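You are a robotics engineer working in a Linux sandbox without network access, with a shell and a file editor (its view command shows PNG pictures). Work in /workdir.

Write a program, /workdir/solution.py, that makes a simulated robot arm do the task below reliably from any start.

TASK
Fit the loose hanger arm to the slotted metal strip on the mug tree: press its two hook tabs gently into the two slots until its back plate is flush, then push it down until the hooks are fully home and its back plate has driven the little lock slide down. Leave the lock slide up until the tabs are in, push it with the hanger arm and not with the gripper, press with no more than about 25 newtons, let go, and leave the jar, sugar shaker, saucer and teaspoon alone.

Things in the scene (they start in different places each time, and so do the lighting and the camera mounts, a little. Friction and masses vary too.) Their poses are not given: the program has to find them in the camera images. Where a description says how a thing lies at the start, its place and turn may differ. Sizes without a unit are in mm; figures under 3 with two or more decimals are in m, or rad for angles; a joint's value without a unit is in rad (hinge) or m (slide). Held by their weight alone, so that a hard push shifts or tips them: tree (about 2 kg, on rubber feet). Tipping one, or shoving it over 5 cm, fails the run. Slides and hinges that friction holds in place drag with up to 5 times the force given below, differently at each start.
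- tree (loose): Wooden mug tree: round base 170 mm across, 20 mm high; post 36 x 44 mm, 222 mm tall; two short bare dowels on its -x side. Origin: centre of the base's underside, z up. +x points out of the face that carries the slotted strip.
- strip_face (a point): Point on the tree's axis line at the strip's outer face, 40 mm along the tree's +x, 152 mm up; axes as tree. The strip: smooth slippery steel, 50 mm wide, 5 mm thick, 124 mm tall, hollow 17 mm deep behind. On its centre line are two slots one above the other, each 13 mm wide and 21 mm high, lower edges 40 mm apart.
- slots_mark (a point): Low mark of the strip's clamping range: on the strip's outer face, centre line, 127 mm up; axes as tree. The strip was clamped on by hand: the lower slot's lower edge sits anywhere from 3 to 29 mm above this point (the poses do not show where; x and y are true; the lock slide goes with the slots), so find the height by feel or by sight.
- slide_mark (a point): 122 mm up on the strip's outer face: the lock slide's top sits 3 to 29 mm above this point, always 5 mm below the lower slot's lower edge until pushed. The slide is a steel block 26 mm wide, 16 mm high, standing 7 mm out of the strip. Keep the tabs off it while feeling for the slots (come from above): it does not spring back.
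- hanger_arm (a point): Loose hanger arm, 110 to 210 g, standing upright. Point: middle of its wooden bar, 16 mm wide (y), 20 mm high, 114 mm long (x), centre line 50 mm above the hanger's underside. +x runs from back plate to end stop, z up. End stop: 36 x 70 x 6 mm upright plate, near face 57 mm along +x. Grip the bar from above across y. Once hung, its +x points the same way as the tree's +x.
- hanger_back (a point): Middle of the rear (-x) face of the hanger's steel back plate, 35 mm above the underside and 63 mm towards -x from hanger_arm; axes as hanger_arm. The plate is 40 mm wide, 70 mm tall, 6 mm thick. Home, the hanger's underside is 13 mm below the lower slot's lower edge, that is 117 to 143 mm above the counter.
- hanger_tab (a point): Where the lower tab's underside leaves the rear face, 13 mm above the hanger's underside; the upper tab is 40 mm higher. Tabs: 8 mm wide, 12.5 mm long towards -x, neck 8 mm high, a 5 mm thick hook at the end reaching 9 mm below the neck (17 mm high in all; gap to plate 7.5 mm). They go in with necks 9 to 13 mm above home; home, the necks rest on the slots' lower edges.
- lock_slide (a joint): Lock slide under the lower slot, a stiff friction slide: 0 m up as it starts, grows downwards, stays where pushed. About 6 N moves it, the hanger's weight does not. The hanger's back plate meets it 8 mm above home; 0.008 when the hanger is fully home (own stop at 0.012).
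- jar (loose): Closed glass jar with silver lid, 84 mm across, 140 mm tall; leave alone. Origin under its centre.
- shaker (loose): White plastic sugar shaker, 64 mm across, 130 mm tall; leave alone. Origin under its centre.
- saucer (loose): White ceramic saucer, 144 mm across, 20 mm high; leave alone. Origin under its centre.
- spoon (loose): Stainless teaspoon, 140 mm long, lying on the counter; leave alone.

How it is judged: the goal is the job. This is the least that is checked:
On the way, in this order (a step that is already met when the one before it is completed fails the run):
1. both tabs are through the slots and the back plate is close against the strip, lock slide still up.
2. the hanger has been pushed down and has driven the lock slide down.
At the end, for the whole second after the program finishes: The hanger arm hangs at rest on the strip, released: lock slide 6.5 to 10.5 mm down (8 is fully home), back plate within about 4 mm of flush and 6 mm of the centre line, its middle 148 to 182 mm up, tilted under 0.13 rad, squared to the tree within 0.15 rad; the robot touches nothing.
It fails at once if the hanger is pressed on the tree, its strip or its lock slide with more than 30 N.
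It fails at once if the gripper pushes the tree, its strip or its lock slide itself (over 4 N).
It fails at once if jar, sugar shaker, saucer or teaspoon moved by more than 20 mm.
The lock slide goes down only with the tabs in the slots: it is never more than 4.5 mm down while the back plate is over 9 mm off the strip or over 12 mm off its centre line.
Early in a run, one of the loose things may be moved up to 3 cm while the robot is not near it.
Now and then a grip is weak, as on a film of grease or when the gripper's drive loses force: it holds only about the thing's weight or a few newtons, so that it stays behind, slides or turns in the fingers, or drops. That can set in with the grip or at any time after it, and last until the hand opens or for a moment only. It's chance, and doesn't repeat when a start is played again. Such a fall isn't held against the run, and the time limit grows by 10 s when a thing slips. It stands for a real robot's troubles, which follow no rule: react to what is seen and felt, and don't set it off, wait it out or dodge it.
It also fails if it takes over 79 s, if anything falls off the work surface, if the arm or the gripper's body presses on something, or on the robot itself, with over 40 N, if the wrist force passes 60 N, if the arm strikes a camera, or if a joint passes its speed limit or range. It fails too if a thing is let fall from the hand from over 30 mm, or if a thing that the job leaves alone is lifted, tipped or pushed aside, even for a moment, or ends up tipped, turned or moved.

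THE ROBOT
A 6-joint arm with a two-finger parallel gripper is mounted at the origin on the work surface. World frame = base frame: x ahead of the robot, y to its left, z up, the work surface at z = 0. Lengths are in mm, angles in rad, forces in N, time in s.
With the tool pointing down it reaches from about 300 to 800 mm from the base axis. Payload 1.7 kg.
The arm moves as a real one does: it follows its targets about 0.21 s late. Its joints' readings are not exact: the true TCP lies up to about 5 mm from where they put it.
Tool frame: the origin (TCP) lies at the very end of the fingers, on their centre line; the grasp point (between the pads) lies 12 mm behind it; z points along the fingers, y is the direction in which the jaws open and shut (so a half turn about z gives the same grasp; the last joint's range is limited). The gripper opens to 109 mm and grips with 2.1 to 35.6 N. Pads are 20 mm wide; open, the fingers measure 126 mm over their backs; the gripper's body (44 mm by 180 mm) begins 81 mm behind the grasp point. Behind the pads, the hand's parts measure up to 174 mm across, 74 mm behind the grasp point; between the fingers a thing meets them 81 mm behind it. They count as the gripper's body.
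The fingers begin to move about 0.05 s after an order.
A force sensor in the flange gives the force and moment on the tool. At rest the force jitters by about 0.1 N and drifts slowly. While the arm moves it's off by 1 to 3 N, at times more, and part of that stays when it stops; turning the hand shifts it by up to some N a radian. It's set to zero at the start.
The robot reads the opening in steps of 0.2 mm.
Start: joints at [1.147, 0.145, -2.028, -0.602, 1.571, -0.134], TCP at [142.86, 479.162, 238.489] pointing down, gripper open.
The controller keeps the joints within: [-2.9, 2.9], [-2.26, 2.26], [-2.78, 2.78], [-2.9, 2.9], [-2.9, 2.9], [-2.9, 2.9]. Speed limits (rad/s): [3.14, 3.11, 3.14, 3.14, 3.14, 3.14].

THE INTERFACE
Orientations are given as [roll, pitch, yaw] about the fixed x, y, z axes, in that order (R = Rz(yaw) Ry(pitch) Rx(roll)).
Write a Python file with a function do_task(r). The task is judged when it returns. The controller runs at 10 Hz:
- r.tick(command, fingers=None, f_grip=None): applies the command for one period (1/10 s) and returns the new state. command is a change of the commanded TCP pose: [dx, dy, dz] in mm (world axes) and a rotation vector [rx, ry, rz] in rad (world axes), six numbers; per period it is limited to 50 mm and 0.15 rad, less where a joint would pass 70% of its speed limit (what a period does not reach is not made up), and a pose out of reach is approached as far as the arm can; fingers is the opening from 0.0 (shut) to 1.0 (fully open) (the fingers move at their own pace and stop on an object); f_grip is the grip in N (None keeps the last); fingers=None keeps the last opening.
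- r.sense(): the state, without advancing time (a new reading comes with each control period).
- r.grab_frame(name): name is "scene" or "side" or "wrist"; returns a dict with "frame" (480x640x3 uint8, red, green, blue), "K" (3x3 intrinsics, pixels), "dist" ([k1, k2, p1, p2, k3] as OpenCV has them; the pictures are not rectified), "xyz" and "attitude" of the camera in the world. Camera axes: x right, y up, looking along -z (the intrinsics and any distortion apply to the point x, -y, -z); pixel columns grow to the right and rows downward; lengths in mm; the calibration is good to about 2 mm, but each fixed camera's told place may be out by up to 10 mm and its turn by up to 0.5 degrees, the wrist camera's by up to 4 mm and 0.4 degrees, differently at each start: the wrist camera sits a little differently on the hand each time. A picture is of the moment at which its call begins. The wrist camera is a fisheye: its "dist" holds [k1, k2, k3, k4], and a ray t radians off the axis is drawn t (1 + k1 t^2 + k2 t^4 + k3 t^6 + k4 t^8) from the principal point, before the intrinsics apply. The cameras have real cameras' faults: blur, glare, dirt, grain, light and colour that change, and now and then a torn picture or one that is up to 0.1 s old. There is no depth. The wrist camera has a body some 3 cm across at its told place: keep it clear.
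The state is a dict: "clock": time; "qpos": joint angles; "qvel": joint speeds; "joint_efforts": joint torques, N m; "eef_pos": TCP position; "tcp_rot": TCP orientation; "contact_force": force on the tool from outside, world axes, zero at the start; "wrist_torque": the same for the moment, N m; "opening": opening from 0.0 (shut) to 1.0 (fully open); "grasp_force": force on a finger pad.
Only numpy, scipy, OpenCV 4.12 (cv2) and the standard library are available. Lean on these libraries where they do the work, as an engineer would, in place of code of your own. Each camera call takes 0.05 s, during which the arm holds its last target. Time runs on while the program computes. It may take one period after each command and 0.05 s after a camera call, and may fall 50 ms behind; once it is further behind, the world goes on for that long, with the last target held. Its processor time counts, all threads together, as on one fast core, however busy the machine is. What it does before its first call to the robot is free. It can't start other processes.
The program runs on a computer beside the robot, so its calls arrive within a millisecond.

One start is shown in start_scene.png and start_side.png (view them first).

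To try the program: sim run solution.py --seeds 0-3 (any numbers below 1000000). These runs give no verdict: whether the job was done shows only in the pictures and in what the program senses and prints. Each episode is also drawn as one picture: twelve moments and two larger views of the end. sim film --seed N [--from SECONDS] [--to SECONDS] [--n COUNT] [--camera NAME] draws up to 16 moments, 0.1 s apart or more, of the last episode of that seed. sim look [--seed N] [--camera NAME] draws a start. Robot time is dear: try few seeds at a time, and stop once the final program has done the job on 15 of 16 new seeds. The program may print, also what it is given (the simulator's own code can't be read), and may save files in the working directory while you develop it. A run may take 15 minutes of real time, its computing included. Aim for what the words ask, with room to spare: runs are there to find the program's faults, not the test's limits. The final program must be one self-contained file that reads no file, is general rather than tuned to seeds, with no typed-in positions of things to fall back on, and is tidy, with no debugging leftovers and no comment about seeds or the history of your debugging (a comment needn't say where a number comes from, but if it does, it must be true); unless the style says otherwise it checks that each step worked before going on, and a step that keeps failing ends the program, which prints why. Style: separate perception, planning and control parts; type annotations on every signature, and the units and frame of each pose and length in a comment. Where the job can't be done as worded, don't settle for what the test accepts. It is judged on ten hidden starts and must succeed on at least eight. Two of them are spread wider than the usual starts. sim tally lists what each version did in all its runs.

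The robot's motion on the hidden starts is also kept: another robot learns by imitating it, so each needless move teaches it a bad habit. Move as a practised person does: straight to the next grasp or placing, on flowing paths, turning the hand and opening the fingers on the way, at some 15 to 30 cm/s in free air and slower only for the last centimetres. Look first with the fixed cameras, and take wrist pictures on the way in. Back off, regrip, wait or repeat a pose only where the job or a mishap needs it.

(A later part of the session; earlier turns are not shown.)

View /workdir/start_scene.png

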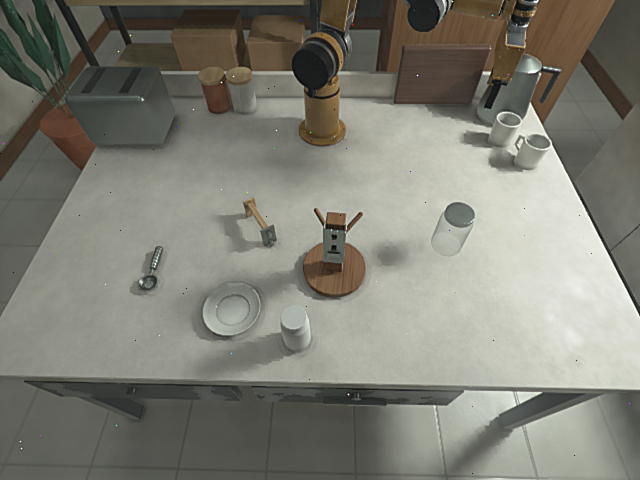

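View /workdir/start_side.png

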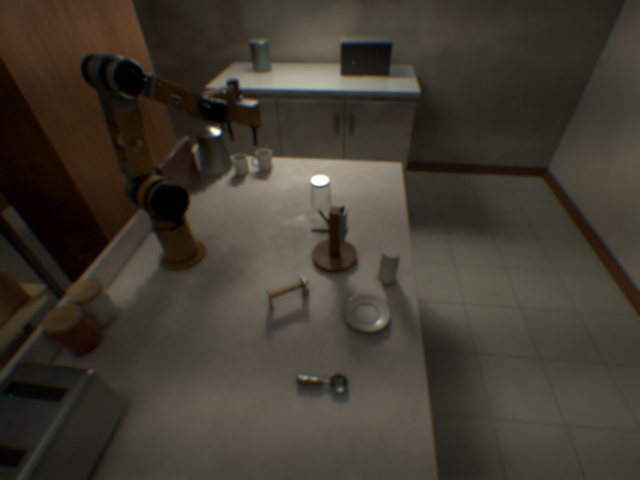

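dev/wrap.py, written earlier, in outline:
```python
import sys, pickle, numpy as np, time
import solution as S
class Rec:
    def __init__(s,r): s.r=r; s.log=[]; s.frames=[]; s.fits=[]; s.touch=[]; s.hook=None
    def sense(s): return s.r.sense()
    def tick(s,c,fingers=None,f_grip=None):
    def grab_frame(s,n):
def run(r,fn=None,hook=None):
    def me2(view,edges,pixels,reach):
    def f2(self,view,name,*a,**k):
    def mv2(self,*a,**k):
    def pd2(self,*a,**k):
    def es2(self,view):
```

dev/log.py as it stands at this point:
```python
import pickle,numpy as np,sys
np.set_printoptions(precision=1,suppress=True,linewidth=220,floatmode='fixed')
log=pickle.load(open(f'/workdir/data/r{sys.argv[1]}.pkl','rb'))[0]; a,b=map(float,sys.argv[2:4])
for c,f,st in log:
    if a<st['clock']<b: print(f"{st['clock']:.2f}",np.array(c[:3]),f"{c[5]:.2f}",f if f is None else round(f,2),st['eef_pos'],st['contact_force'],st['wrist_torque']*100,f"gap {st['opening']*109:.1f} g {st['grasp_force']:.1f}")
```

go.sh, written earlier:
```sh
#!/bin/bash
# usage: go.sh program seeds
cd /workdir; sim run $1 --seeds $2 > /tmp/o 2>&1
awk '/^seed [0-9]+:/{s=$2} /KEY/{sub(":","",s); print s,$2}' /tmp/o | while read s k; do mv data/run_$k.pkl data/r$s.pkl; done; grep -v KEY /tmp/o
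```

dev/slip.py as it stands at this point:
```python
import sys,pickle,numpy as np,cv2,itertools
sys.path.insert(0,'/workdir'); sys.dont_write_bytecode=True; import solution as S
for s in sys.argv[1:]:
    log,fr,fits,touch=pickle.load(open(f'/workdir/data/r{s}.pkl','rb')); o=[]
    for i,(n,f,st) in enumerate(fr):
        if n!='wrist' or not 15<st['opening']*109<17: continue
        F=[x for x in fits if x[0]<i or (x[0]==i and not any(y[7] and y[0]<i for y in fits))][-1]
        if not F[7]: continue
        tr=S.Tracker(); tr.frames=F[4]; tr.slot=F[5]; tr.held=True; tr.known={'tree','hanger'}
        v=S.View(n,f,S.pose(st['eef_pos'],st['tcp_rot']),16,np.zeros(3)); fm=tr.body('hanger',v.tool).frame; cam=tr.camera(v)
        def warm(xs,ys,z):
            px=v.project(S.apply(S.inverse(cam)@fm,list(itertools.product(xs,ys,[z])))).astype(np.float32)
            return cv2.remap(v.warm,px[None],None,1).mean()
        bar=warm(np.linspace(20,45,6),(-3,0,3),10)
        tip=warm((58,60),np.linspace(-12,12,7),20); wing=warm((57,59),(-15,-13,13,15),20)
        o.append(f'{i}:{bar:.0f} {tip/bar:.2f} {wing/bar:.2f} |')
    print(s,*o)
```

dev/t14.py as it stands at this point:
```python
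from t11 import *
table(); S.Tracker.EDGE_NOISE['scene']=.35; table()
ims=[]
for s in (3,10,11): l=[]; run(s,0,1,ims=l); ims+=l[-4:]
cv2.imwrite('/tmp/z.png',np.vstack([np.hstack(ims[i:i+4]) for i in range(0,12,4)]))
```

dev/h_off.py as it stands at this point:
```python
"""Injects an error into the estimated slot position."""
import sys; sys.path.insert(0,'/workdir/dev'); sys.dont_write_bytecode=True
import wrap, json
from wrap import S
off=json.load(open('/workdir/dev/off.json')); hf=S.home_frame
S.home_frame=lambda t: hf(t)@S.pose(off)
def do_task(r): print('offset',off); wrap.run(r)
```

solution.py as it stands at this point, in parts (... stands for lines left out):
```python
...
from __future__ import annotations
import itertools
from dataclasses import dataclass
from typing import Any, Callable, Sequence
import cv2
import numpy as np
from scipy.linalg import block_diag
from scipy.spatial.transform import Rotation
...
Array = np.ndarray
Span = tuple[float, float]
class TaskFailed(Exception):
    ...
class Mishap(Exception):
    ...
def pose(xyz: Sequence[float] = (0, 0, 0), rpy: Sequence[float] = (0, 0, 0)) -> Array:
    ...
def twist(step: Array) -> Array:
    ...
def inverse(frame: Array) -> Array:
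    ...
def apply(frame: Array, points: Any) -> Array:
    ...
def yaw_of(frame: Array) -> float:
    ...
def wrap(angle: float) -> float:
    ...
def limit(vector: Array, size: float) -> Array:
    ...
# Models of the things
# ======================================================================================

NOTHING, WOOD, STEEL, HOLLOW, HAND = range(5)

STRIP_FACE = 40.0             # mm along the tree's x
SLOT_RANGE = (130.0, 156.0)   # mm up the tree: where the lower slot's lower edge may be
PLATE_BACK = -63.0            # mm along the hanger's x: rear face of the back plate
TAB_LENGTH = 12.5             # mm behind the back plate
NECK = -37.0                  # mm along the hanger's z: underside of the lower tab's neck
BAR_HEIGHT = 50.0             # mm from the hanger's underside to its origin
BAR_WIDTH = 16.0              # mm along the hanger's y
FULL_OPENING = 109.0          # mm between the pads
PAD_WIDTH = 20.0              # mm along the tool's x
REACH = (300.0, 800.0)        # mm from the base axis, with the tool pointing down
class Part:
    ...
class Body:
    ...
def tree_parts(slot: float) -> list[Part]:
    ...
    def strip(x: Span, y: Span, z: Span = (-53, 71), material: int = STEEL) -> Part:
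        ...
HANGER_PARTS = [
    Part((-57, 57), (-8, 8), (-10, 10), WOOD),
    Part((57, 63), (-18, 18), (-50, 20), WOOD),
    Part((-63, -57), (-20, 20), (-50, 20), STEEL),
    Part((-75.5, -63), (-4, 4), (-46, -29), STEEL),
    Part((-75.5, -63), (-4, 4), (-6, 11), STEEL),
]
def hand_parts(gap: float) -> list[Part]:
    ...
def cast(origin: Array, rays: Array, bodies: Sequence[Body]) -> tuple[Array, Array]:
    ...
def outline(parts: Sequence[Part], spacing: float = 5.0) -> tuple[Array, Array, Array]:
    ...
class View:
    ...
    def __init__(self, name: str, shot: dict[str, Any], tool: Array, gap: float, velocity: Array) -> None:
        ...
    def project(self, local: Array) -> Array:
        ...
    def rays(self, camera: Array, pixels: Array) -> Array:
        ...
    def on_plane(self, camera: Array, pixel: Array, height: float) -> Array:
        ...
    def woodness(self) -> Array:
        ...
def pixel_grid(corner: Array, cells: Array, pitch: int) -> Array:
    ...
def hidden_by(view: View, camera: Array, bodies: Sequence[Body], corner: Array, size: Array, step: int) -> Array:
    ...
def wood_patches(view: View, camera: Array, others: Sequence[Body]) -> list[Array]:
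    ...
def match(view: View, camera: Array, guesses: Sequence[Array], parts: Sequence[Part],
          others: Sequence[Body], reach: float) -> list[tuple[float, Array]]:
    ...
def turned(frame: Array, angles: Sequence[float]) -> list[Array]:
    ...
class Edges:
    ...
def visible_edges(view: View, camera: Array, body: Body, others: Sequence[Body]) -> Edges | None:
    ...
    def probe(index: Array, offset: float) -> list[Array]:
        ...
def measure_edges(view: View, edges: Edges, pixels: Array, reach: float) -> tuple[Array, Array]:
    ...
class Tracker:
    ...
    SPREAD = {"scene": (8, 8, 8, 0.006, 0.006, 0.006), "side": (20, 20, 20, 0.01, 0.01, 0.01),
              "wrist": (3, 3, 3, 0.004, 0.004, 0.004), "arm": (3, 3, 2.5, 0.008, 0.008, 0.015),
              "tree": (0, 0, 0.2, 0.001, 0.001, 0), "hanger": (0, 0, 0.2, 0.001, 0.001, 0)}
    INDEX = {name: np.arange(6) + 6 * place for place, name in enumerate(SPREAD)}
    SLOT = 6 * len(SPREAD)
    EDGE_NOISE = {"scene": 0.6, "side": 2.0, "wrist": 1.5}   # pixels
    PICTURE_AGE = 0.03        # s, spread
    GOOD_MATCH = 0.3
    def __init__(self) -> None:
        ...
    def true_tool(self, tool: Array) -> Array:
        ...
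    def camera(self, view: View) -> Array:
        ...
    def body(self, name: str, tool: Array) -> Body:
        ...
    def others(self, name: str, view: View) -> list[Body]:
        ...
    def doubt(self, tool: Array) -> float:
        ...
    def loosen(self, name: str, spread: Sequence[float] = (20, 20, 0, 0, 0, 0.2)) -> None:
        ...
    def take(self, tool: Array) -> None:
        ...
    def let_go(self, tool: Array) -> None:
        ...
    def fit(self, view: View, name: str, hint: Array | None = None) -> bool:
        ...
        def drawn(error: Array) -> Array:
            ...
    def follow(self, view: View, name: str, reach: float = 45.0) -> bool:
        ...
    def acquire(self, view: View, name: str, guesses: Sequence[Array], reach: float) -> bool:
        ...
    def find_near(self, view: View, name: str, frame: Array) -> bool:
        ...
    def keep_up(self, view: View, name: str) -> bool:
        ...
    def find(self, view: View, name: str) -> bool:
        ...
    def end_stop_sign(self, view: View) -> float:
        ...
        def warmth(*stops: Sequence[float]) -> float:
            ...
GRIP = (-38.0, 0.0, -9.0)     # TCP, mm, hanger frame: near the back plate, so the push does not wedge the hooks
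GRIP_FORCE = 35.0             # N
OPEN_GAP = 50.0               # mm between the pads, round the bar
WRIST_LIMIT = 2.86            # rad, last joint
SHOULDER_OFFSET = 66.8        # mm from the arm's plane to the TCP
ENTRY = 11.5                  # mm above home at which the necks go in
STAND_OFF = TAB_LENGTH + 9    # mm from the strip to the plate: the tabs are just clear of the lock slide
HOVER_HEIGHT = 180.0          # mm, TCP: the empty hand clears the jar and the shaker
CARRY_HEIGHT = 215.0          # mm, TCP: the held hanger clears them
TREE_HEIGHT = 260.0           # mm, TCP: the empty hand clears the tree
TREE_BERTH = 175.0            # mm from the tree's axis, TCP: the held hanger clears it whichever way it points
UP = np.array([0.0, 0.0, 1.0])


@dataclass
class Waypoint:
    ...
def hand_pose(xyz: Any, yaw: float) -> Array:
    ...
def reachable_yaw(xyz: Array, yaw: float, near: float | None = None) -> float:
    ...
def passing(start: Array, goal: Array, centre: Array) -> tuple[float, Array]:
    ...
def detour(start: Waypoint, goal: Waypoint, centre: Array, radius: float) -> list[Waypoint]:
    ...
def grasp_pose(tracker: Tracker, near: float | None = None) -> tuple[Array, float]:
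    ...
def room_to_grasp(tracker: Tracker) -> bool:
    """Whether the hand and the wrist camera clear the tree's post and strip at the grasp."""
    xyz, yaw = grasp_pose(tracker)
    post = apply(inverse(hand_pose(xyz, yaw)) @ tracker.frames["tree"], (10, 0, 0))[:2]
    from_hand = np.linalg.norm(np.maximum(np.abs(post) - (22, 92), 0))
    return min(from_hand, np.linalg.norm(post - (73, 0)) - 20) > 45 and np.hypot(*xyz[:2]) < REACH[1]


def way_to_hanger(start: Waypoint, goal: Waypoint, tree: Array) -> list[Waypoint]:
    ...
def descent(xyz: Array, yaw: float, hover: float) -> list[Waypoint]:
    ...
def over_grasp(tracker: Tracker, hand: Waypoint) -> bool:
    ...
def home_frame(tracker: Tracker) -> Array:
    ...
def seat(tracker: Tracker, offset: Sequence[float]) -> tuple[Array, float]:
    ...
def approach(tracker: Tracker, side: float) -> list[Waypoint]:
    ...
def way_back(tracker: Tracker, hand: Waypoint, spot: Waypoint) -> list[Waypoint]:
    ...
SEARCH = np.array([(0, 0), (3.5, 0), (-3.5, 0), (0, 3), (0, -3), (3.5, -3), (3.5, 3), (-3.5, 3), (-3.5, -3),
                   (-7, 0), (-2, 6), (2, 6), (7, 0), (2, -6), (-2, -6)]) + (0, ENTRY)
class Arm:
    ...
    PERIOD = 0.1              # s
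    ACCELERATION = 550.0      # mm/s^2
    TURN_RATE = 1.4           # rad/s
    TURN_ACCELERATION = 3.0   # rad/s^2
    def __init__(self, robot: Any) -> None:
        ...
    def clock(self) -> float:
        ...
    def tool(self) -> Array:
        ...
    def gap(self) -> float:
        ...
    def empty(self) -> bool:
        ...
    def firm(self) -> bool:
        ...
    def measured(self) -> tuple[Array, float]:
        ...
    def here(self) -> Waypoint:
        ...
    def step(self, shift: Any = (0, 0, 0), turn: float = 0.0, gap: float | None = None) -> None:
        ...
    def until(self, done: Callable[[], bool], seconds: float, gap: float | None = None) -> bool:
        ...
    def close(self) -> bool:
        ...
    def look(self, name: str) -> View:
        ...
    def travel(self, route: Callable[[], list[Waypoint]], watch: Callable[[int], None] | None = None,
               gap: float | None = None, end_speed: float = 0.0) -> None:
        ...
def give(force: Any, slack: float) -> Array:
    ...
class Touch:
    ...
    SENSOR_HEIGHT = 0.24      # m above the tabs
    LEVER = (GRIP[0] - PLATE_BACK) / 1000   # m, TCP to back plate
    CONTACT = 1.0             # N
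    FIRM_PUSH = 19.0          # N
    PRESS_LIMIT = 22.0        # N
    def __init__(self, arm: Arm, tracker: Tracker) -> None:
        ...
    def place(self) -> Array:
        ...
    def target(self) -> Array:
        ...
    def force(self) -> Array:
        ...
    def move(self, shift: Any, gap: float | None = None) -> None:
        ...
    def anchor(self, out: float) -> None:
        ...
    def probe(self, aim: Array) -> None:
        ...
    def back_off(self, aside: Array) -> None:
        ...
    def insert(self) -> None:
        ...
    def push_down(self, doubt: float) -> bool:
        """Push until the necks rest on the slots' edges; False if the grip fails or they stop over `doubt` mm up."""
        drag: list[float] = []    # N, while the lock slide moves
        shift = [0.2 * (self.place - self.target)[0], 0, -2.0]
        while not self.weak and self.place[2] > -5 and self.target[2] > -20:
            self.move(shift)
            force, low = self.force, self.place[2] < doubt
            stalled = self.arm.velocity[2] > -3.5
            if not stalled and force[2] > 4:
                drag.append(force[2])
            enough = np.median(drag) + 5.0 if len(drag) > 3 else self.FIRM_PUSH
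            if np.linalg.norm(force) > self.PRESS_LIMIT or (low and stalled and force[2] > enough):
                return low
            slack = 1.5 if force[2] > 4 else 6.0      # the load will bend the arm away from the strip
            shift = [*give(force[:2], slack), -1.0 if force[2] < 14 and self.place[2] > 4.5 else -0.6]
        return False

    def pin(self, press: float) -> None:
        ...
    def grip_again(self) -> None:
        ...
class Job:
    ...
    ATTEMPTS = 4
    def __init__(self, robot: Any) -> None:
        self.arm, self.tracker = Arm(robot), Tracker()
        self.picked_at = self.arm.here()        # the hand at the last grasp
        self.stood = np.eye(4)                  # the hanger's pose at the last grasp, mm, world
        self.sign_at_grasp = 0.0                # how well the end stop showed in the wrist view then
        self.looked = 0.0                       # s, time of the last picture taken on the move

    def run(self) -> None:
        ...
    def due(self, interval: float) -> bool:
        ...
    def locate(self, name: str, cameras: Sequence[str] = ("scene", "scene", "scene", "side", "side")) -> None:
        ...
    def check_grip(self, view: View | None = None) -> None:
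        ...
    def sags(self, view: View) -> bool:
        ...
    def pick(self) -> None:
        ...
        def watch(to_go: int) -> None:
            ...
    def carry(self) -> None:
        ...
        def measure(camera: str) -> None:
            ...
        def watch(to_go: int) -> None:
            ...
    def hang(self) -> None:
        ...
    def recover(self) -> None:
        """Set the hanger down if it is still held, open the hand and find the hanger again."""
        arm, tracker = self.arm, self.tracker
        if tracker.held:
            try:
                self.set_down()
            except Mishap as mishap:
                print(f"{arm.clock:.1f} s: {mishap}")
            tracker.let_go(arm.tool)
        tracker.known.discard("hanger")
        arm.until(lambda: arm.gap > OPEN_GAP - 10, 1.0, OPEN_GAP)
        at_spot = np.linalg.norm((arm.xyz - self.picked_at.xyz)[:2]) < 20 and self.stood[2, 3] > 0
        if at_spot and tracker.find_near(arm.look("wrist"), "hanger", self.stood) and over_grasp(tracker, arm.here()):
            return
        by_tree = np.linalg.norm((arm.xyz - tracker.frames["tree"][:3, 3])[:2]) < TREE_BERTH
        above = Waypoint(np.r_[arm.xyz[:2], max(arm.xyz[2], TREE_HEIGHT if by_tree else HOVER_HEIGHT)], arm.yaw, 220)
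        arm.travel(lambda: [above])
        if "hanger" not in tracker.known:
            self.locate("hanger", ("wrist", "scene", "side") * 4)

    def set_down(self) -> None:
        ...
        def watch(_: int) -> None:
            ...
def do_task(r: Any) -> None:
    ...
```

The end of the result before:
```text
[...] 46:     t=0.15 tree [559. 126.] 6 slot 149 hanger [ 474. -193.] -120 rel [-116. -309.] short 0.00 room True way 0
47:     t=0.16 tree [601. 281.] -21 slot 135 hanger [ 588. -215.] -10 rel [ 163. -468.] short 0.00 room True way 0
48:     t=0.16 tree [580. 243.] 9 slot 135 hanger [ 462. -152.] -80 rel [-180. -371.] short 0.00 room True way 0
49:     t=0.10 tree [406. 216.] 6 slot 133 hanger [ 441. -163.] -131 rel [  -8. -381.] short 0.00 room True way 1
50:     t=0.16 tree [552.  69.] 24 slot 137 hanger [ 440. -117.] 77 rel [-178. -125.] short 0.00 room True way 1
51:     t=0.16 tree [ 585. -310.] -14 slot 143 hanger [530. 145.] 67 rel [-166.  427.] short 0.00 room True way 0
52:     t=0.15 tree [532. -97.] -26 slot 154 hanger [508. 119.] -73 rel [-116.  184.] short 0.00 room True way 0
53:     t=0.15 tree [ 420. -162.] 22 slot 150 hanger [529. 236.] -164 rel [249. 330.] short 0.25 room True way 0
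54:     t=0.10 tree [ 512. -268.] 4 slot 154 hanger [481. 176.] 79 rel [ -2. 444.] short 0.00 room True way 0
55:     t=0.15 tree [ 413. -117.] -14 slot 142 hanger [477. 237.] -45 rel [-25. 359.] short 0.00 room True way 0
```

```bash
cd /workdir; for s in 53 28 50 36; do dev/go.sh dev/wrap.py $s; done
```

```text
seed 53: ran (14.85 s, 0.05 s of it while the program computed)
  peaks (forces smoothed over 0.04 s; joint_speed as a share of its limit): {'wrist_N': 13.78, 'joint_speed': 0.61}
  printed:
    insert 8.7-10.7s flush [ 0.   0.  11.5] max |F| on the way [0.1 0.  0.7]
    push ends 12.4s at [ 0.5 -1.5 -0. ] F [ 1.1  3.2 14.7] slide met at z 8.2 drag 9.7
    The hanger arm is home.
    end stop 0.72 0.63 0.57 0.50 0.54 0.44 0.48 0.54 0.57 0.58
    tree shift [-27.1 -11.4] fits 26 of 26 doubt 1.6
seed 53 drawn, picture: /workdir/pics/film_88_53.png
1 run
seed 28: ran (14.41 s, 0.06 s of it while the program computed)
  peaks (forces smoothed over 0.04 s; joint_speed as a share of its limit): {'wrist_N': 16.63, 'joint_speed': 0.41}
  printed:
    insert 7.8-9.8s flush [ 0.   0.  11.5] max |F| on the way [0.1 0.1 0.5]
    push ends 12.0s at [ 1.5  1.3 -0.2] F [ 0.6 -2.2 17.7] slide met at z 8.7 drag 12.2
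    The hanger arm is home.
    end stop 0.54 0.55 0.76 0.75 0.72 0.76
    tree shift [ 0.4 -4.1] fits 19 of 19 doubt 1.6
seed 28 drawn, picture: /workdir/pics/film_89_28.png
1 run
seed 50: ran (15.41 s, 0.06 s of it while the program computed)
  peaks (forces smoothed over 0.04 s; joint_speed as a share of its limit): {'wrist_N': 11.56, 'joint_speed': 0.35}
  printed:
    insert 9.1-11.1s flush [ 0.   0.  11.5] max |F| on the way [0.2 0.1 0.9]
    push ends 13.0s at [ 0.4 -0.6 -0.5] F [-2.   2.  13.3] slide met at z 7.8 drag 8.0
    The hanger arm is home.
    end stop 0.60 0.62 0.62 0.79 0.69 0.64 0.65 0.64 0.63
    tree shift [ 1.  -3.4] fits 26 of 26 doubt 1.4
seed 50 drawn, picture: /workdir/pics/film_90_50.png
1 run
seed 36: ran (15.75 s, 0.05 s of it while the program computed)
  peaks (forces smoothed over 0.04 s; joint_speed as a share of its limit): {'wrist_N': 17.12, 'joint_speed': 0.37}
  printed:
    insert 9.4-11.4s flush [ 0.   0.  11.5] max |F| on the way [0.1 0.1 0.8]
    push ends 13.3s at [0.7 0.9 0.7] F [ 0.2 -3.2 18.7] slide met at z 8.9 drag 12.4
    The hanger arm is home.
    end stop 0.66 0.65 0.65 0.68 0.62 0.68 0.72 0.71 0.70
    tree shift [-17.4  14.9] fits 25 of 25 doubt 1.6
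seed 36 drawn, picture: /workdir/pics/film_91_36.png
1 run
```

```bash
cd /workdir/dev; cat > path.py <<'E'
import sys,pickle,numpy as np,cv2
sys.path.insert(0,'/workdir'); sys.dont_write_bytecode=True; import solution as S
rows=[]
for s in sys.argv[1:]:
    log,fr,fits,touch=pickle.load(open(f'/workdir/data/r{s}.pkl','rb'))
    t=np.array([l[2]['clock'] for l in log]); P=np.array([l[2]['eef_pos'] for l in log]); yaw=np.array([l[2]['qpos'][0]-l[2]['qpos'][5] for l in log]); g=np.array([l[2]['opening']*109 for l in log])
    T=[f for f in fits if f[1]=='tree'][-1][4]['tree']
    a=np.full((360,460,3),255,np.uint8); m=lambda p:(int(230-p[1]*.45+20),int(350-p[0]*.45))
    cv2.circle(a,m(T[:3,3]),38,(0,128,200)); cv2.circle(a,m(T[:3,3]),12,(0,128,200),-1)
    for i in range(0,len(P)):
        cv2.circle(a,m(P[i]),1,(0,0,0),-1)
        if i%4==0 and g[i]<17: d=np.array([np.cos(yaw[i]),np.sin(yaw[i]),0]); cv2.line(a,m(P[i]-37*d),m(P[i]+101*d),(0,160,0))
    b=np.full((360,900,3),255,np.uint8); v=np.linalg.norm(np.diff(P,axis=0),axis=1)/np.diff(t)
    for y in (100,200,300): cv2.line(b,(0,350-y),(900,350-y),(220,220,220))
    for k,(tt,y,c) in enumerate(((t[1:],v,(0,0,255)),(t,P[:,2],(255,0,0)),(t[1:],100*abs(np.diff(yaw))/np.diff(t),(0,160,0)),(t,g,(0,0,0)))):
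        cv2.polylines(b,[np.c_[tt*50,350-y].astype(np.int32)],False,c)
    cv2.putText(a,s,(3,15),0,.6,(0,0,255)); rows.append(np.hstack([a,b]))
    # clearance of hand body / fingers / hanger from post+strip (level distance when lower than 235)
    post=S.apply(T,(10,0,0)); c=[]
    for i in range(len(P)):
        q=S.apply(S.inverse(S.hand_pose(P[i],yaw[i])),post)[:2]
        if t[i]>touch[0][1]-1.2: break
        if P[i,2]+86<235: c.append(np.linalg.norm(np.maximum(abs(q)-(22,92),0))-35)
        if P[i,2]<235: c.append(np.linalg.norm(np.maximum(abs(q)-(10,g[i]/2+15),0))-35)
        if g[i]<17: c.append(np.linalg.norm(np.maximum(abs(q-(32,0))-(70,20),0))-35)
    print(s,'least clearance from the post',round(min(c)))
cv2.imwrite('/tmp/z.png',np.vstack(rows))
E
python3 path.py 53 28 50 36
```

View /tmp/z.png

```text
53 least clearance from the post 59
28 least clearance from the post 24
50 least clearance from the post 56
36 least clearance from the post 69
```

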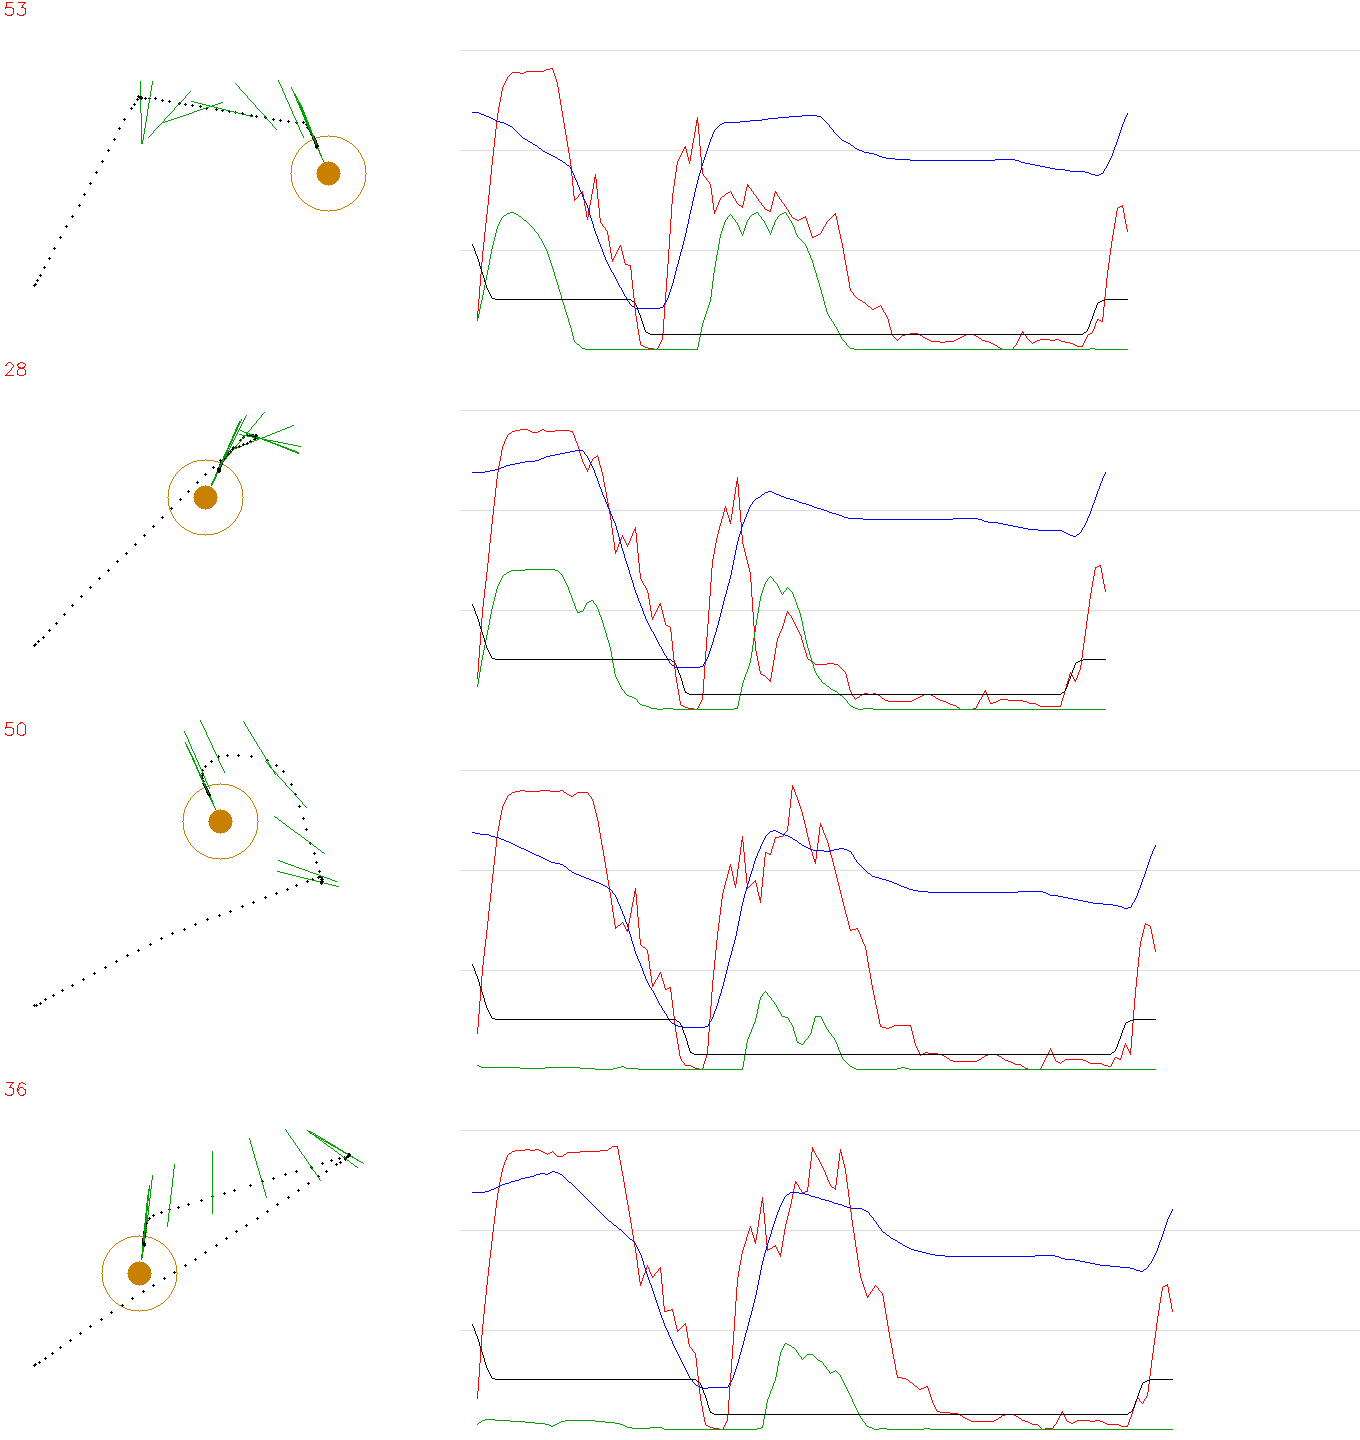

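```bash
cd /workdir; python3 - <<'E'
s=open('solution.py').read()
def rep(a,b):
    global s
    assert s.count(a)==1,(s.count(a),a)
    s=s.replace(a,b)
rep("TREE_HEIGHT = 260.0 ","TREE_HEIGHT = 270.0 ")
rep('''    """Whether the hand and the wrist camera clear the tree's post and strip at the grasp."""
    xyz, yaw = grasp_pose(tracker)
    post = apply(inverse(hand_pose(xyz, yaw)) @ tracker.frames["tree"], (10, 0, 0))[:2]
    from_hand = np.linalg.norm(np.maximum(np.abs(post) - (22, 92), 0))
    return min(from_hand, np.linalg.norm(post - (73, 0)) - 20) > 45 and np.hypot(*xyz[:2]) < REACH[1]
''','''    """Whether the grasp is within reach, with the gripper's body and the wrist camera clear of the tree."""
    xyz, yaw = grasp_pose(tracker)
    tips = apply(inverse(hand_pose(xyz, yaw)) @ tracker.frames["tree"], TREE_TIPS)[:, :2]   # mm, tool frame
    from_body = np.linalg.norm(np.maximum(np.abs(tips) - (22, 92), 0), axis=1)
    from_camera = np.linalg.norm(tips - (73, 0), axis=1) - 20
    return min(*from_body, *from_camera) > 6 and np.hypot(*xyz[:2]) < REACH[1]
''')
rep('''PLATE_BACK = -63.0 ''','''TREE_TIPS = [(40, 25, 0), (40, -25, 0), (-68, 56, 0), (-68, -56, 0)]   # mm, tree frame: strip and dowels from above
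PLATE_BACK = -63.0 ''')
rep("        self.stood = np.eye(4)                  # the hanger's pose at the last grasp, mm, world\n","        self.stood: Array | None = None         # the hanger's pose at the last grasp, mm, world\n")
rep("at_spot = np.linalg.norm((arm.xyz - self.picked_at.xyz)[:2]) < 20 and self.stood[2, 3] > 0","at_spot = self.stood is not None and np.linalg.norm((arm.xyz - self.picked_at.xyz)[:2]) < 20")
rep('''        drag: list[float] = []    # N, while the lock slide moves
''','''        drag: list[float] = []    # N, while the lock slide moves
        met = -np.inf             # z at which the load came on
''')
rep('''            if not stalled and force[2] > 4:
                drag.append(force[2])
''','''            if force[2] > 4:
                met = max(met, self.place[2])
                drag += [] if stalled else [force[2]]
''')
rep('''                return low
''','''                print(f"{self.arm.clock:.1f} s: pushed {met - self.place[2]:.1f} mm under load, up to {force[2]:.0f} N")
                return low
''')
open('solution.py','w').write(s)
E
cat > dev/h_drop.py <<'E'
"""Emulates a drop: the fingers part for a moment, some time after the grip."""
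import sys; sys.path.insert(0,'/workdir/dev'); sys.dont_write_bytecode=True
import wrap, json
delay=json.load(open('/workdir/dev/off.json'))
st={'n':0,'t':None}
def hook(R,fingers,f):
    s=R.sense()
    if st['t'] is None and s['grasp_force']>30: st['t']=s['clock']
    if st['t'] and s['clock']>st['t']+delay:
        st['n']+=1
        if st['n']==1: print('drop at',s['clock'],s['eef_pos']); return 0.165,f
        if st['n']==3 and fingers is None: return 0.0,f
    return fingers,f
def do_task(r): wrap.run(r,hook=hook)
E
echo 0.6 > dev/off.json; dev/go.sh dev/h_drop.py 17; echo 1.6 > dev/off.json; dev/go.sh dev/h_drop.py 18;  dev/go.sh dev/h_drop.py 25
```

```text
seed 17: ran (22.5 s, 0.05 s of it while the program computed)
  peaks (forces smoothed over 0.04 s; joint_speed as a share of its limit): {'wrist_N': 16.91, 'joint_speed': 0.34}
  printed:
    drop at 5.2 [ 487.3 -100.4  114. ]
    5.3 s: the grip has gone weak
    5.6 s: the hanger dropped on the way back
    8.8 s: the grip has gone weak
    insert 15.6-17.5s flush [ 0.   0.  11.5] max |F| on the way [0.2 0.1 0.8]
    20.1 s: pushed 8.8 mm under load, up to 18 N
    push ends 20.1s at [ 2.2  0.6 -0.3] F [-1.  -2.5 18.2] slide met at z 8.6 drag 12.8
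    The hanger arm is home.
    end stop 0.80 0.73 0.78 0.87 0.77 0.74 0.76 0.84 0.98 1.00 1.14 1.13
    tree shift [13.1 16.9] fits 35 of 35 doubt 1.4
seed 17 drawn, picture: /workdir/pics/film_92_17.png
1 run
seed 18: ran (21.09 s, 0.34 s of it while the program computed)
  peaks (forces smoothed over 0.04 s; joint_speed as a share of its limit): {'wrist_N': 2.45, 'joint_speed': 0.4}
  printed:
    drop at 5.2667 [561.1 179.3 239.1]
    5.4 s: the grip has gone weak
    5.7 s: the hanger dropped on the way back
    9.3 s: the wrist camera does not show the hanger
    14.6 s: the fingers have no firm, square grip on the bar
    18.1 s: the fingers have no firm, square grip on the bar
    Stopped: 4 grasps all went wrong.
    end stop 0.95 0.70 0.71 0.73
    tree shift [13.5 -2.5] fits 22 of 30 doubt 14.1
seed 18 drawn, picture: /workdir/pics/film_93_18.png
1 run
seed 25: ran (19.45 s, 0.05 s of it while the program computed)
  peaks (forces smoothed over 0.04 s; joint_speed as a share of its limit): {'wrist_N': 3.97, 'joint_speed': 0.45}
  printed:
    drop at 6.6 [ 617.8 -110.   237.3]
    6.7 s: the grip has gone weak
    7.0 s: the hanger dropped on the way back
    10.9 s: the fingers have no firm, square grip on the bar
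    16.4 s: the fingers have no firm, square grip on the bar
    17.6 s: the fingers have no firm, square grip on the bar
    Stopped: 4 grasps all went wrong.
    end stop 0.95 0.90 0.88 0.86
    tree shift [-15.5  20.6] fits 25 of 38 doubt 13.9
seed 25 drawn, picture: /workdir/pics/film_94_25.png
1 run
```

View /workdir/pics/film_93_18.png

View /workdir/pics/film_94_25.png

```bash
cd /workdir; python3 dev/log.py 17 7.5 12.5
```

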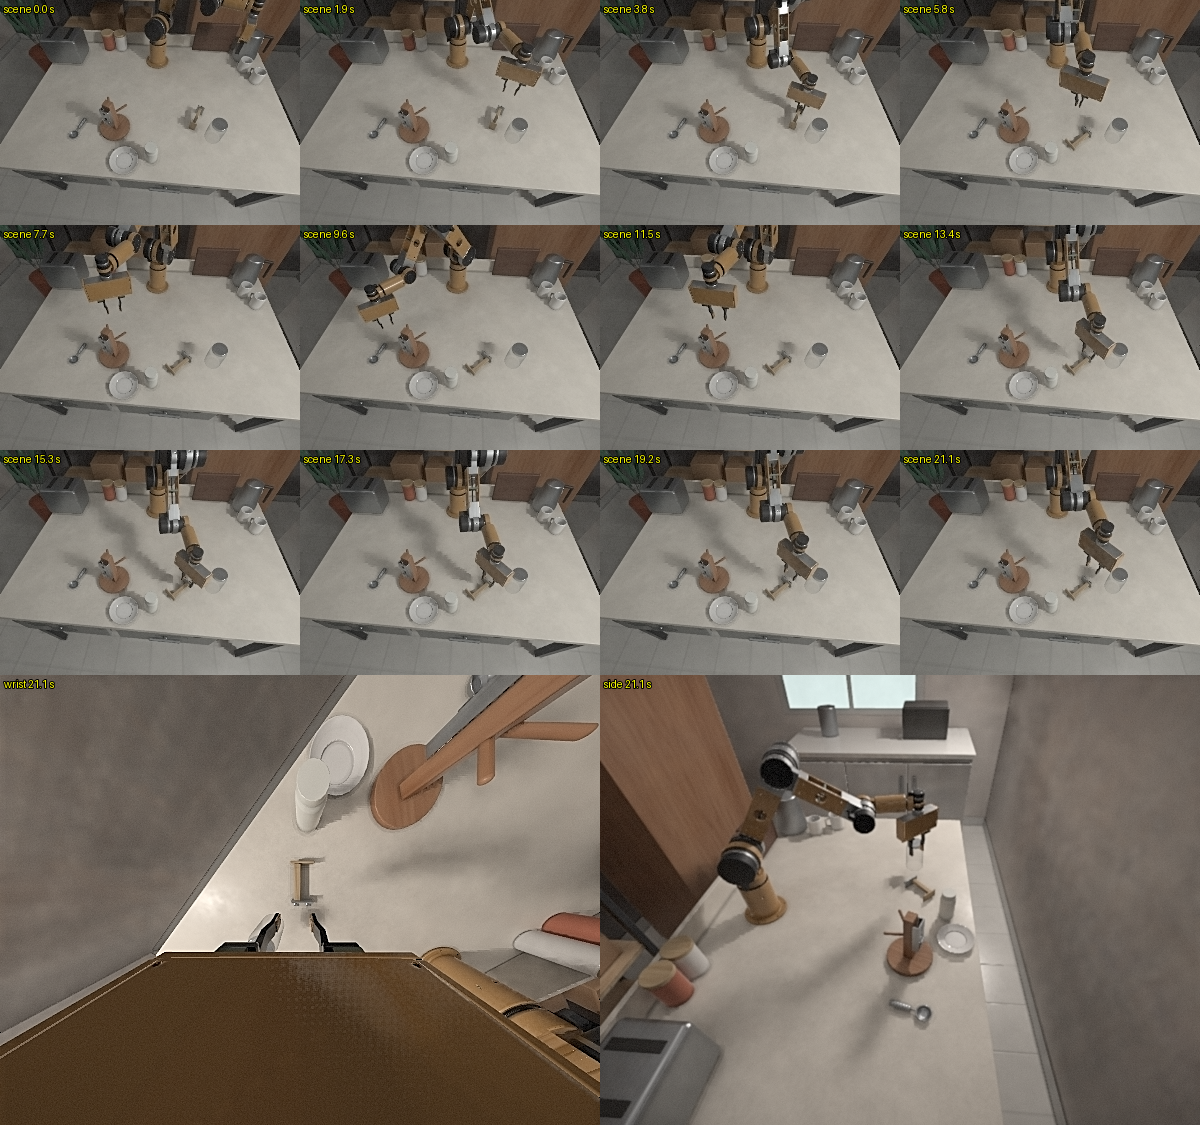

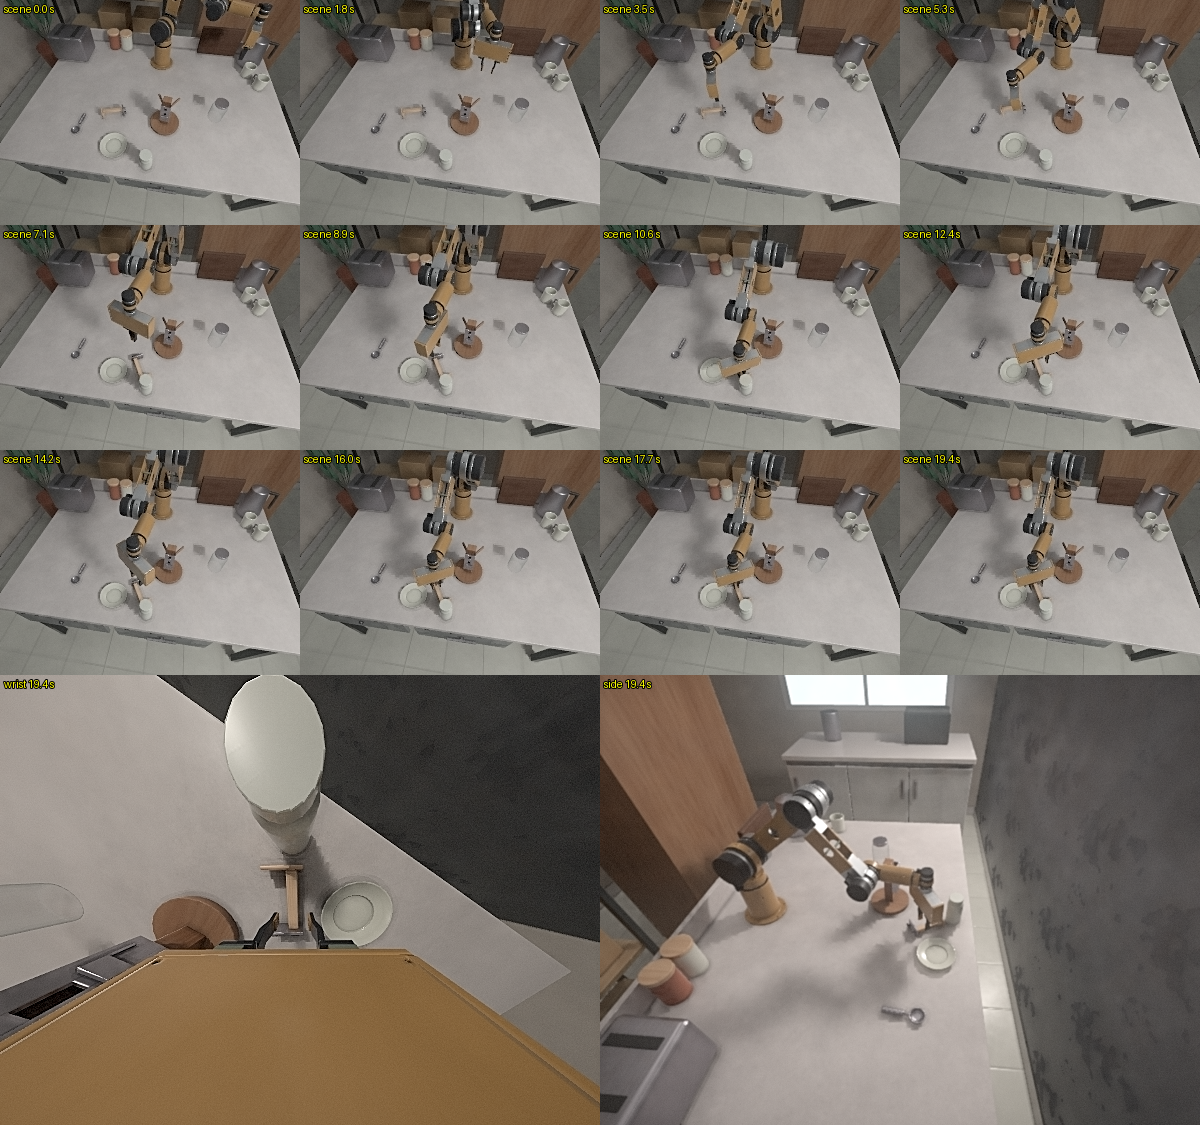

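```text
7.55 [-0.1  0.1 -9.0] 0.00 0.46 [480.1 -91.9  75.1] [ 1.6 -1.2 -0.1] [ 7.8  9.2 10.3] gap 50.0 g 0.0
7.70 [ -0.3   0.2 -10.5] 0.00 0.46 [479.4 -91.5  60.5] [ 1.2 -2.2 -0.4] [ 8.8  9.6 11.1] gap 50.0 g 0.0
7.80 [0.0 0.0 0.0] 0.00 0.46 [479.3 -91.4  52.9] [ 2.0 -2.3 -0.3] [5.7 7.3 9.0] gap 50.0 g 0.0
7.90 [0 0 0] 0.00 None [478.2 -90.9  46.0] [ 2.4 -2.2 -0.2] [ 7.1 11.4 10.8] gap 50.0 g 0.0
8.00 [0 0 0] 0.00 0.0 [477.7 -90.7  43.2] [ 1.7 -2.7  0.3] [ 8.3  9.8 10.4] gap 46.7 g 0.0
8.10 [0 0 0] 0.00 0.0 [477.9 -90.7  42.9] [ 2.0 -2.4  1.0] [ 7.3  9.8 10.4] gap 33.0 g 0.0
8.20 [0 0 0] 0.00 0.0 [478.0 -90.7  42.8] [ 0.9 -4.8  0.6] [-17.2  21.2  11.6] gap 17.5 g 0.0
8.30 [0 0 0] 0.00 0.0 [478.1 -90.7  42.8] [ 1.5 -2.2  3.4] [12.3 26.1 11.5] gap 15.9 g 35.0
8.45 [ 0.0  0.0 12.4] 0.00 None [478.2 -90.7  42.8] [ 1.0 -1.9  5.2] [14.5 31.8 10.1] gap 15.9 g 35.0
8.55 [ 0.0  0.0 13.8] 0.00 None [476.8 -90.2  43.7] [ 1.7 -2.2 -2.2] [12.7 13.8 11.2] gap 15.9 g 35.0
8.65 [ 0.0  0.0 19.3] 0.00 None [475.8 -89.9  52.1] [ 1.8 -2.4 -1.8] [10.5  9.1 10.1] gap 15.9 g 35.0
8.75 [ 0.0  0.0 22.0] 0.00 None [474.7 -89.5  65.7] [ 1.0 -1.7 -1.4] [6.0 6.1 9.3] gap 15.9 g 15.7
8.85 [ 0.0  0.0 -5.5] 0.00 None [474.4 -89.4  83.0] [ 1.8 -1.2 -1.3] [15.1 11.7 10.8] gap 15.9 g 35.0
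8.95 [  0.0   0.0 -11.0] 0.00 None [476.8 -90.2  97.9] [ 0.7 -2.1  0.2] [10.4  6.9  9.5] gap 15.9 g 35.0
9.05 [ 0.0  0.0 -5.9] 0.00 None [476.9 -90.3  98.7] [ 3.8 -3.3 -0.2] [ 8.7  5.5 11.0] gap 15.9 g 35.0
9.15 [0.0 0.0 0.0] 0.00 None [476.5 -90.1  92.6] [ 1.9 -2.4 -0.6] [ 9.4 11.8  9.5] gap 15.9 g 35.0
9.25 [-0.0 -0.0 -5.0] 0.00 None [477.0 -90.3  87.8] [ 1.9 -1.7 -1.3] [10.1 13.6  9.1] gap 15.9 g 35.0
9.35 [-0.0 -0.0 -5.0] 0.00 None [478.3 -90.7  85.7] [ 2.4 -2.5 -1.0] [10.3  9.6 10.2] gap 15.9 g 35.0
9.45 [-0.0 -0.0 -5.0] 0.00 None [478.4 -90.8  82.1] [ 1.6 -2.3 -1.0] [10.1 10.2  9.1] gap 15.9 g 35.0
9.55 [-0.0 -0.0 -5.0] 0.00 None [478.0 -90.6  77.1] [ 1.7 -3.0 -1.0] [10.9 11.8 10.0] gap 15.9 g 35.0
9.65 [-0.0 -0.0 -5.0] 0.00 None [477.7 -90.5  72.0] [ 1.7 -2.9 -1.2] [12.1 11.9 11.3] gap 15.9 g 35.0
9.75 [-0.0 -0.0 -5.0] 0.00 None [477.7 -90.5  67.0] [ 2.1 -1.5 -1.4] [11.6 11.4 10.2] gap 15.9 g 35.0
9.85 [-0.0 -0.0 -3.7] 0.00 None [477.6 -90.5  62.0] [ 2.4 -2.3 -0.5] [11.9 13.0 11.6] gap 15.9 g 35.0
9.95 [-0.0 -0.0 -2.8] 0.00 None [477.5 -90.5  57.4] [ 1.7 -2.5 -0.6] [ 9.7 13.2  8.5] gap 15.9 g 35.0
10.05 [-0.0 -0.0 -2.1] 0.00 None [477.7 -90.6  53.9] [ 1.0 -0.9  3.1] [-3.1  5.5  9.8] gap 15.9 g 35.0
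10.15 [-0.0 -0.0 -1.6] 0.00 None [478.5 -90.8  51.9] [ 0.9 -0.6  4.6] [-8.0 -2.8  9.9] gap 15.9 g 35.0
10.25 [-0.0 -0.0 -1.2] 0.00 None [478.3 -90.8  49.6] [ 1.3 -1.0  4.4] [-8.7 -3.5  9.4] gap 15.9 g 35.0
10.35 [-0.0 -0.0 -1.0] 0.00 None [478.2 -90.7  47.7] [ 0.6 -1.2  5.0] [-9.6 -2.3 10.6] gap 15.9 g 35.0
10.45 [-0.0 -0.0 -1.0] 0.00 None [478.1 -90.7  46.2] [ 1.3 -1.4  3.9] [-7.7 -3.3 11.2] gap 15.9 g 35.0
10.55 [-0.0 -0.0 -1.0] 0.00 None [477.9 -90.6  44.9] [ 1.7 -1.8  4.5] [-4.5 -4.4 13.3] gap 15.9 g 35.0
10.65 [0 0 0] 0.00 0.46 [477.7 -90.6  43.8] [ 2.0 -2.4  0.9] [ 7.9  6.7 11.3] gap 19.2 g 0.0
10.75 [0 0 0] 0.00 0.46 [476.6 -90.2  42.0] [ 1.9 -1.8  0.5] [ 6.4 10.3  9.5] gap 32.9 g 0.0
10.85 [0 0 0] 0.00 0.46 [476.8 -90.2  41.8] [ 1.9 -2.3  0.3] [ 8.0  9.1 11.2] gap 46.7 g 0.0
11.00 [ 0.5  1.7 -0.8] -0.01 0.46 [477.0 -90.3  42.0] [ 2.1 -2.2  0.2] [ 8.8  9.0 11.4] gap 49.9 g 0.0
11.10 [0 0 0] 0.00 0.0 [477.2 -90.0  42.0] [ 2.4 -1.9  0.5] [ 7.3  9.7 10.0] gap 46.5 g 0.0
11.20 [0 0 0] 0.00 0.0 [477.3 -89.1  41.5] [ 2.0 -2.0  0.2] [ 8.4  8.9 11.2] gap 33.0 g 0.0
11.30 [0 0 0] 0.00 0.0 [477.3 -88.7  41.3] [ 2.2 -2.1  0.3] [ 8.8  9.4 10.6] gap 17.5 g 0.0
11.40 [0 0 0] 0.00 0.0 [477.3 -88.6  41.2] [ 1.7 -2.8  0.1] [ 5.1  9.1 12.2] gap 15.9 g 35.0
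11.55 [ 0.0  0.0 12.4] 0.00 None [477.3 -88.6  41.3] [ 2.0 -2.7 -0.0] [ 5.6  7.6 11.7] gap 15.9 g 35.0
11.65 [ 0.0  0.0 13.8] 0.00 None [476.8 -88.4  43.1] [ 1.2 -3.6 -1.5] [12.8 10.6 11.7] gap 15.9 g 35.0
11.75 [ 0.0  0.0 19.2] 0.00 None [476.0 -88.2  51.9] [ 1.8 -1.5 -2.0] [13.1  9.9 11.8] gap 15.9 g 35.0
11.85 [ 0.0  0.0 22.0] 0.00 None [476.4 -88.3  66.3] [ 2.8 -2.1 -1.6] [11.7 10.1  9.5] gap 15.9 g 35.0
11.95 [ 0.0  0.0 22.0] 0.00 None [476.9 -88.5  84.6] [ 2.4 -0.8 -2.0] [13.5 10.3 11.2] gap 15.9 g 35.0
12.10 [ 0.0  0.0 33.0] 0.00 None [478.4 -89.0 115.2] [ 3.8 -4.4 -0.6] [10.2  6.5  9.9] gap 15.9 g 35.0
12.20 [ 0.0  0.0 22.0] 0.00 None [477.5 -88.7 133.7] [ 2.2 -3.1 -3.8] [13.8 12.7 10.4] gap 15.9 g 35.0
12.35 [ 9.8  2.1 25.7] 0.07 None [479.3 -89.1 168.7] [ 3.2 -3.5 -0.8] [9.8 9.4 9.1] gap 15.9 g 35.0
12.45 [10.6  2.3 13.5] 0.08 None [481.9 -88.2 186.9] [ 1.7 -3.4 -3.4] [10.8 16.3  8.9] gap 15.9 g 35.0
```

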